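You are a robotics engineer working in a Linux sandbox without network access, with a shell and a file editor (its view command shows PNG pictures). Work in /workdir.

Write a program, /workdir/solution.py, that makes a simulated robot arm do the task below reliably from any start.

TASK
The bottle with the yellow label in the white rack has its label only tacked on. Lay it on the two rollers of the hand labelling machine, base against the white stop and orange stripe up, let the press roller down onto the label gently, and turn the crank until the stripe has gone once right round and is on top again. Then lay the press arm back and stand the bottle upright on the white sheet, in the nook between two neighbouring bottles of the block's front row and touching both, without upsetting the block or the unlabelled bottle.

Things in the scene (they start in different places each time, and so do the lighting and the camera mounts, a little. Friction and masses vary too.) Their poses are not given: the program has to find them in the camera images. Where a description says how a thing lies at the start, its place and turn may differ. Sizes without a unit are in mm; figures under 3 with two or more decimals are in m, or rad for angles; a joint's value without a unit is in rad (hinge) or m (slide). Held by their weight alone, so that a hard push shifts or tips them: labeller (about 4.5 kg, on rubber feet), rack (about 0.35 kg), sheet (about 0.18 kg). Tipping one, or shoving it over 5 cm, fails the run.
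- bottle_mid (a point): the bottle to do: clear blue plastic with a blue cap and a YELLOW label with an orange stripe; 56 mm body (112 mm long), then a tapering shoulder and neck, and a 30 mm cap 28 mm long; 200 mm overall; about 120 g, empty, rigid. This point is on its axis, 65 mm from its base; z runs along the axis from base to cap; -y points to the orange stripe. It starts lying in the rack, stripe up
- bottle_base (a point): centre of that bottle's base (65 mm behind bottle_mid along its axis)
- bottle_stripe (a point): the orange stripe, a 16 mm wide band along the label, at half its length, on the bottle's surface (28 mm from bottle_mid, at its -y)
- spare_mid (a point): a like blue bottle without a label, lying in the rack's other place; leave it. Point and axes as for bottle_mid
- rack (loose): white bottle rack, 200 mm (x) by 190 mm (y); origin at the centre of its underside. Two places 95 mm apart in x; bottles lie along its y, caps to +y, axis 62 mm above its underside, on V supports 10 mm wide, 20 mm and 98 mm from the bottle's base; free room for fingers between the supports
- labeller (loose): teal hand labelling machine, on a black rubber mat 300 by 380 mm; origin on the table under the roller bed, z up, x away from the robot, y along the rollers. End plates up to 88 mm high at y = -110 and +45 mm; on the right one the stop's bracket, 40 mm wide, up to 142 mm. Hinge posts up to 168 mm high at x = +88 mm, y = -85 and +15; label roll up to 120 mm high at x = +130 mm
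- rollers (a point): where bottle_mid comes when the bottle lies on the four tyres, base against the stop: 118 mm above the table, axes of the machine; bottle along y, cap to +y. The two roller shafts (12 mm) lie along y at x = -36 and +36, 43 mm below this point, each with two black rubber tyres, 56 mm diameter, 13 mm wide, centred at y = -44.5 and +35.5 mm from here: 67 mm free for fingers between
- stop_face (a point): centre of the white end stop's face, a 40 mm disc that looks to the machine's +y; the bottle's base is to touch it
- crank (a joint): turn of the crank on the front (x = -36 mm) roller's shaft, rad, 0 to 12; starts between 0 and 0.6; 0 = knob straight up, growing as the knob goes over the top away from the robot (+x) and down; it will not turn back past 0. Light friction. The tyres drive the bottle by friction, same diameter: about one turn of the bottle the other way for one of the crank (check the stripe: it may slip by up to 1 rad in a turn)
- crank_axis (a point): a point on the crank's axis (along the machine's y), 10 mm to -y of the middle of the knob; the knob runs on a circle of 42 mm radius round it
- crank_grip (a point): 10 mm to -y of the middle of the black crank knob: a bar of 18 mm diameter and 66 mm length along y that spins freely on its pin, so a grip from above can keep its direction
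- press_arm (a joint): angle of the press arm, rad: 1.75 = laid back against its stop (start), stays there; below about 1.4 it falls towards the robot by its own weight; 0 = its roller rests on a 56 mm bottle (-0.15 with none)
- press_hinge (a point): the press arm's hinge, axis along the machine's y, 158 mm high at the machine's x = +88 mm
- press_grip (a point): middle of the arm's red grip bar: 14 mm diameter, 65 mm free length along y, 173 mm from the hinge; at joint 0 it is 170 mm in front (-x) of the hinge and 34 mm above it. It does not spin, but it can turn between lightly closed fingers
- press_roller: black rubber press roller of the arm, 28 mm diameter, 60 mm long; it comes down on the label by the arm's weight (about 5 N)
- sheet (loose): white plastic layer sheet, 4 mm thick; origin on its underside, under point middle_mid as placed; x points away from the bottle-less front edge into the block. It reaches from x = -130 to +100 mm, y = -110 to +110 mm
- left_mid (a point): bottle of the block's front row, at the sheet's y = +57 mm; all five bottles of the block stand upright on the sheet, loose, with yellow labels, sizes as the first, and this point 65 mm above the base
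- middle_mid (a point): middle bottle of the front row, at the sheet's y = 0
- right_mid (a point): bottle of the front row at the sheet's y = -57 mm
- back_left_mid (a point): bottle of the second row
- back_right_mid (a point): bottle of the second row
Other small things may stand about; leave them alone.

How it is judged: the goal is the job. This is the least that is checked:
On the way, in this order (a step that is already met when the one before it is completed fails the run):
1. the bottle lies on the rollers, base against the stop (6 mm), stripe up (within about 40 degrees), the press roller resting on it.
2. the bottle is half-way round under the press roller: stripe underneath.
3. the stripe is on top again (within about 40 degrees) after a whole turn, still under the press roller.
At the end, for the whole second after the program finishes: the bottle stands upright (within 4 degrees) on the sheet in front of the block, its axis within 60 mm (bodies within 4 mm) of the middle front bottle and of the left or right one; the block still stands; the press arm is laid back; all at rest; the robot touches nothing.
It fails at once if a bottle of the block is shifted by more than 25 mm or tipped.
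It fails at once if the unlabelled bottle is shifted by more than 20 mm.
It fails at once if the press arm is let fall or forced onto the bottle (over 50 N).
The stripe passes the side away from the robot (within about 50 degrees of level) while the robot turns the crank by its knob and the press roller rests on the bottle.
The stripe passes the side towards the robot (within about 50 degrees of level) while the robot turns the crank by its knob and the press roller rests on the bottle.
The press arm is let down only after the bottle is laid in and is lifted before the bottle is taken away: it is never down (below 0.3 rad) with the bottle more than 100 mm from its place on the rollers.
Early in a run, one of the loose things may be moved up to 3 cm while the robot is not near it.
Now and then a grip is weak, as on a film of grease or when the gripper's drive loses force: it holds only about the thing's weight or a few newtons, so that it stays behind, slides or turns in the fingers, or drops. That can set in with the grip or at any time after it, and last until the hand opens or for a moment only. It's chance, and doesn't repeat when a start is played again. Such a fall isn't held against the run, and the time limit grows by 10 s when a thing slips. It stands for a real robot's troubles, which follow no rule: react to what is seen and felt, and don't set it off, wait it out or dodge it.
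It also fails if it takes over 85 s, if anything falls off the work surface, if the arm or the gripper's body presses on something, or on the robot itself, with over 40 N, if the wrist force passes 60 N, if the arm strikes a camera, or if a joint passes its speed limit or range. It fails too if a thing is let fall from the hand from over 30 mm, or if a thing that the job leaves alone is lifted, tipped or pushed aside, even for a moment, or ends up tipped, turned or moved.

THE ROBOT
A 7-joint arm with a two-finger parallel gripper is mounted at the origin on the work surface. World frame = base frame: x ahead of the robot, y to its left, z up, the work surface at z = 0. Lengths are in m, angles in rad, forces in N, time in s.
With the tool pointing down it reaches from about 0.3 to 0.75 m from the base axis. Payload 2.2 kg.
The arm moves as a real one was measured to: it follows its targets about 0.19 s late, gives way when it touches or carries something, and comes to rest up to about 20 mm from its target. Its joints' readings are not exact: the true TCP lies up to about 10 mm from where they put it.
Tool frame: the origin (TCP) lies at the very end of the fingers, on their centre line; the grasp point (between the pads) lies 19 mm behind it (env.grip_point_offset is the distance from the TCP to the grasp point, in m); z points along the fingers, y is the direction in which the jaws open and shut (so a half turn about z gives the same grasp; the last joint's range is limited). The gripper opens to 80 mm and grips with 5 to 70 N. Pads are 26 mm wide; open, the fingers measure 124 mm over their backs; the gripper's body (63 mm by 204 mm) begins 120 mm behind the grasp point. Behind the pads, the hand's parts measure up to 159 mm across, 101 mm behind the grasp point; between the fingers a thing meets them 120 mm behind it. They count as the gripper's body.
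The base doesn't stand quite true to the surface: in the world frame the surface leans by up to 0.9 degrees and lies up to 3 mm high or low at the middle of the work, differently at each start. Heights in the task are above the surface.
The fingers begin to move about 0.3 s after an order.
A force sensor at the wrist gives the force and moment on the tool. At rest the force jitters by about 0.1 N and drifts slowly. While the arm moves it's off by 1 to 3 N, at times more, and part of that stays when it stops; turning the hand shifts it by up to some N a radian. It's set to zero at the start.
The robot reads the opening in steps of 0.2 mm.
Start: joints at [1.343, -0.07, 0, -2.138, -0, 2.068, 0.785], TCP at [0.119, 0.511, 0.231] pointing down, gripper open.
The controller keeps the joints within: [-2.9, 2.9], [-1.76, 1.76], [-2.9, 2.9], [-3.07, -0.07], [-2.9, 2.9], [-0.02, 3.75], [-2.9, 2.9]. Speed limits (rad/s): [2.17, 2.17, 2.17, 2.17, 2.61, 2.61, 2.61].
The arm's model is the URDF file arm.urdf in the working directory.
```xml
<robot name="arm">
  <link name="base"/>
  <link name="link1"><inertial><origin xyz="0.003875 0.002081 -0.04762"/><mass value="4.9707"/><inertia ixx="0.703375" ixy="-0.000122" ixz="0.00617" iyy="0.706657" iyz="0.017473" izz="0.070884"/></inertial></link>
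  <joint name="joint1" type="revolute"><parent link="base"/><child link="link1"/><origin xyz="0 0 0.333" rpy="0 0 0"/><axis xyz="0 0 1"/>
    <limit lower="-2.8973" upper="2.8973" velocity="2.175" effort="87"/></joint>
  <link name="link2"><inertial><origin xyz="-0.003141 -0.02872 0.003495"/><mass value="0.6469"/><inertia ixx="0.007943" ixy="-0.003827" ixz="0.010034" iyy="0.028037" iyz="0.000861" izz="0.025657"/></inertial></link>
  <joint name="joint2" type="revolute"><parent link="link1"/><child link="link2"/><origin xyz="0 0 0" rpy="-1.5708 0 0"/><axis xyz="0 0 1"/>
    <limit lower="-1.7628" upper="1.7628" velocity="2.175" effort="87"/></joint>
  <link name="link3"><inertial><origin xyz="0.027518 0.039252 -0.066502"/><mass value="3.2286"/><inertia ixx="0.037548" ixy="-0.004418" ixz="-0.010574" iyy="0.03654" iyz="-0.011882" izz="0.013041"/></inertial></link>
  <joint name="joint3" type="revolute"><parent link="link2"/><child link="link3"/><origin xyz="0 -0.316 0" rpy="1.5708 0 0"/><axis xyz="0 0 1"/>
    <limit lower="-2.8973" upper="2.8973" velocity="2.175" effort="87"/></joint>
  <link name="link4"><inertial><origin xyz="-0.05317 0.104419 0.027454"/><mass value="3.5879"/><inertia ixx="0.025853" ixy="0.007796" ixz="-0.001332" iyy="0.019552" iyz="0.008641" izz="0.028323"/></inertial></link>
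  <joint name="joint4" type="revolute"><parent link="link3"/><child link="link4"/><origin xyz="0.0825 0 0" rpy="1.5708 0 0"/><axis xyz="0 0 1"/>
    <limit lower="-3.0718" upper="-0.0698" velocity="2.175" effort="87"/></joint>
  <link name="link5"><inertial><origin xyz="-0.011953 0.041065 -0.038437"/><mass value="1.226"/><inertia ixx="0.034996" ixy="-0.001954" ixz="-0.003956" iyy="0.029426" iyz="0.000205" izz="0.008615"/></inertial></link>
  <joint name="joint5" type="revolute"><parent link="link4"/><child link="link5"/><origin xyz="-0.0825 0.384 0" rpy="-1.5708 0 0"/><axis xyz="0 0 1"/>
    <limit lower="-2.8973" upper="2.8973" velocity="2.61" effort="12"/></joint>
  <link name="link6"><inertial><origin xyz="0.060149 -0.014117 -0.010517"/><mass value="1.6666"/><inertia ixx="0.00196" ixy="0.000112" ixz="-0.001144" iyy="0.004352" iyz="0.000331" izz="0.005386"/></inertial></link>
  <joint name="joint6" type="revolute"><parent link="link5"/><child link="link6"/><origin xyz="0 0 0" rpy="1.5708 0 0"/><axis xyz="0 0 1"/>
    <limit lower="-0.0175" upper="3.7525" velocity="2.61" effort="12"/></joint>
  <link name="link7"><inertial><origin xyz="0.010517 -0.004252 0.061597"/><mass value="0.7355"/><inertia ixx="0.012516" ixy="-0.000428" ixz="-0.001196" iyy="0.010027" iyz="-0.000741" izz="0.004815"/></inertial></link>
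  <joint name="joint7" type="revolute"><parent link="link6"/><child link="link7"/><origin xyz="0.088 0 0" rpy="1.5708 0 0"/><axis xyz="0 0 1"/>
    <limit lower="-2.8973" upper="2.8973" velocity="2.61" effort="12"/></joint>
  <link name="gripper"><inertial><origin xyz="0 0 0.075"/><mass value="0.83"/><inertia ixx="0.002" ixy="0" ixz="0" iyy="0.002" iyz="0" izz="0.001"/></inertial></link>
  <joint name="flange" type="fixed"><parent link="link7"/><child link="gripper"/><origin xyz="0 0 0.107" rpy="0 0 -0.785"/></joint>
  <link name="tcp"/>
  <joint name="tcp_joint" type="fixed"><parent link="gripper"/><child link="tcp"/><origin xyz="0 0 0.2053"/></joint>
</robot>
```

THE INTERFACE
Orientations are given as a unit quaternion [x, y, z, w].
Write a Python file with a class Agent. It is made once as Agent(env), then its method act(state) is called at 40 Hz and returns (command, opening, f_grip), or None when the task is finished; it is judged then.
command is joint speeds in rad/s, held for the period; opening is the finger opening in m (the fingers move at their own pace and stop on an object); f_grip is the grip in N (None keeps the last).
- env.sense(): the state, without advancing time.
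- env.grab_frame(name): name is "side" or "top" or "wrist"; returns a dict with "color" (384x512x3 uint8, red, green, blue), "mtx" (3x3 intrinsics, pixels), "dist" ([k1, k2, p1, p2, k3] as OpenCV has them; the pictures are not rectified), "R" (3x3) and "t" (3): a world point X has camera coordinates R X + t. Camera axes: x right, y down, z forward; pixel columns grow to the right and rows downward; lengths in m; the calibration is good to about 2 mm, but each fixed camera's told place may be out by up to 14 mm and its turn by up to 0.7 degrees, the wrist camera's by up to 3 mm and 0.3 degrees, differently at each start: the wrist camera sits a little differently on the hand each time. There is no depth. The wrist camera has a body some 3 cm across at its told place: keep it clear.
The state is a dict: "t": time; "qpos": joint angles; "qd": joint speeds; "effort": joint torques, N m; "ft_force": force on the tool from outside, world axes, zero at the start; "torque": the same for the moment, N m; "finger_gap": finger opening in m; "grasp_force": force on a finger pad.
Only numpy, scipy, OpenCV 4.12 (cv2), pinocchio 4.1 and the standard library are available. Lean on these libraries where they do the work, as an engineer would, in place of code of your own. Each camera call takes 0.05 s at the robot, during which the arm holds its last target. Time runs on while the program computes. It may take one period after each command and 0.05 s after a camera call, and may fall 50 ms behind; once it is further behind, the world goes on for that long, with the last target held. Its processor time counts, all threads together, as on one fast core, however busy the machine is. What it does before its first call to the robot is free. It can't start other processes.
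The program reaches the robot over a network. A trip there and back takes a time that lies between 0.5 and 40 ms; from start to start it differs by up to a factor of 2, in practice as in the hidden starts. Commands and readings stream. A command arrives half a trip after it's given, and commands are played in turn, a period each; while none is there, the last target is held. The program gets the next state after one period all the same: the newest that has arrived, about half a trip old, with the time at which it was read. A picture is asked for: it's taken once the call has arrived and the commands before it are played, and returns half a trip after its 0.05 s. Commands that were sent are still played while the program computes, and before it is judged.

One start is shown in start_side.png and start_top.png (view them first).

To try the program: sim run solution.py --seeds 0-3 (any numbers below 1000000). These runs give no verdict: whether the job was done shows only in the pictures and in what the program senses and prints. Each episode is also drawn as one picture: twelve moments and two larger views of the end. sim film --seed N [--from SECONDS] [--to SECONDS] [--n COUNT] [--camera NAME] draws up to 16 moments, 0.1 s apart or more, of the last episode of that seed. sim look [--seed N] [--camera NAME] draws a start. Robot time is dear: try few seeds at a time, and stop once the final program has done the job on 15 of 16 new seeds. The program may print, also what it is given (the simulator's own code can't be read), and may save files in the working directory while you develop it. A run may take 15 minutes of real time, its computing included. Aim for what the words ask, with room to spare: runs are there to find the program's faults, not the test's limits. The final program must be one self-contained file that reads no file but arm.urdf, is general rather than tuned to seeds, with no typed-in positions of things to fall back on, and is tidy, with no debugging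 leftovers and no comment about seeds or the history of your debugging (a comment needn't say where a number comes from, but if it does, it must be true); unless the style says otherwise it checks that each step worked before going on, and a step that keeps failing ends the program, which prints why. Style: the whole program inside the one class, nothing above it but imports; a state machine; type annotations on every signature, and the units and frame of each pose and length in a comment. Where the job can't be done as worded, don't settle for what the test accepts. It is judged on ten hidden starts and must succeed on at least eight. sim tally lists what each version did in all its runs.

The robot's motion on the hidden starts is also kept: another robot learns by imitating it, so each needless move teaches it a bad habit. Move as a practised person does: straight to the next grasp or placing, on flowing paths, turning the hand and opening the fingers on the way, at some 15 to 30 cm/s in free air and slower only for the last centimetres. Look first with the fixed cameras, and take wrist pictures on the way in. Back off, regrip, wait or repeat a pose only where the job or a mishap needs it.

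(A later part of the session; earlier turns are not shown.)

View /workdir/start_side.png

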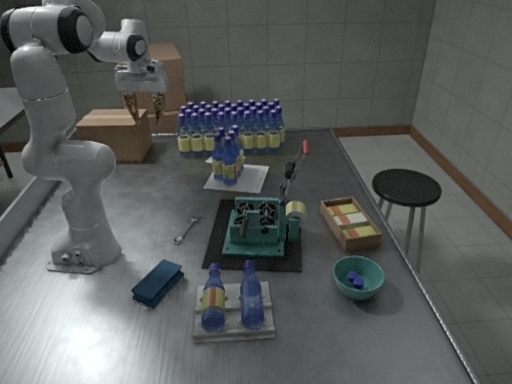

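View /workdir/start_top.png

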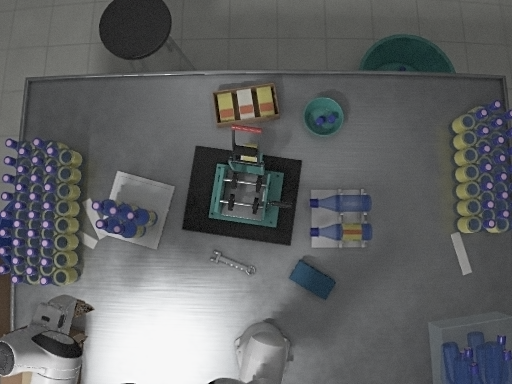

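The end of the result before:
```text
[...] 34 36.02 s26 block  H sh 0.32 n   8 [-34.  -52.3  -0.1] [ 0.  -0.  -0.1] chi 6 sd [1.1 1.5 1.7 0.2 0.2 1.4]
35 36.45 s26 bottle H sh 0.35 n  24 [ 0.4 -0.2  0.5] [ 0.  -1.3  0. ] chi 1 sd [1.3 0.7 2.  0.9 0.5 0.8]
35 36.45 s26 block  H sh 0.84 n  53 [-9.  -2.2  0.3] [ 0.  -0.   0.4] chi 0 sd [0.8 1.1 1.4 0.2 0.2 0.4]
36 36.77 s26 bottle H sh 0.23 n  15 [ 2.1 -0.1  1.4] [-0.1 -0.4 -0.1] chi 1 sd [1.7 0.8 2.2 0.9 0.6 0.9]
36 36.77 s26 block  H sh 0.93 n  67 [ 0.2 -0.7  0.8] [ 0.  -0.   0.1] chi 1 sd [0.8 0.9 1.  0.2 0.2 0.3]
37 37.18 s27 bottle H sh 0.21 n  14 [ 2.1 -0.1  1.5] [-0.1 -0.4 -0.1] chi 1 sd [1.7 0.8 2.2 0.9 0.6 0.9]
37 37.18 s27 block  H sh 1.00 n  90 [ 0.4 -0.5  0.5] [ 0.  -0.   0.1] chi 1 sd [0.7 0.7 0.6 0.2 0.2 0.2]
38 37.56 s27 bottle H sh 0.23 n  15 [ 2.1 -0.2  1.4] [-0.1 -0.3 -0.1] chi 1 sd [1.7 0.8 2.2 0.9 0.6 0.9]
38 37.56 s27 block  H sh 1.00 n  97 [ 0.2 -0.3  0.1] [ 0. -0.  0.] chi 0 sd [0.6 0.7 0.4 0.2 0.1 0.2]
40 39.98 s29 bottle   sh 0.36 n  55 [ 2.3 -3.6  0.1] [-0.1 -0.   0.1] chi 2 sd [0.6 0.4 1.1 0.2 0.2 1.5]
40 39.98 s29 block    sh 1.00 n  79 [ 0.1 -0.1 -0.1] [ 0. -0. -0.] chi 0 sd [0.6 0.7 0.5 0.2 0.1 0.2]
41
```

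View /workdir/pics/film_28_0.png

View /workdir/pics/a.png

View /workdir/pics/c.png

View /workdir/pics/b.png

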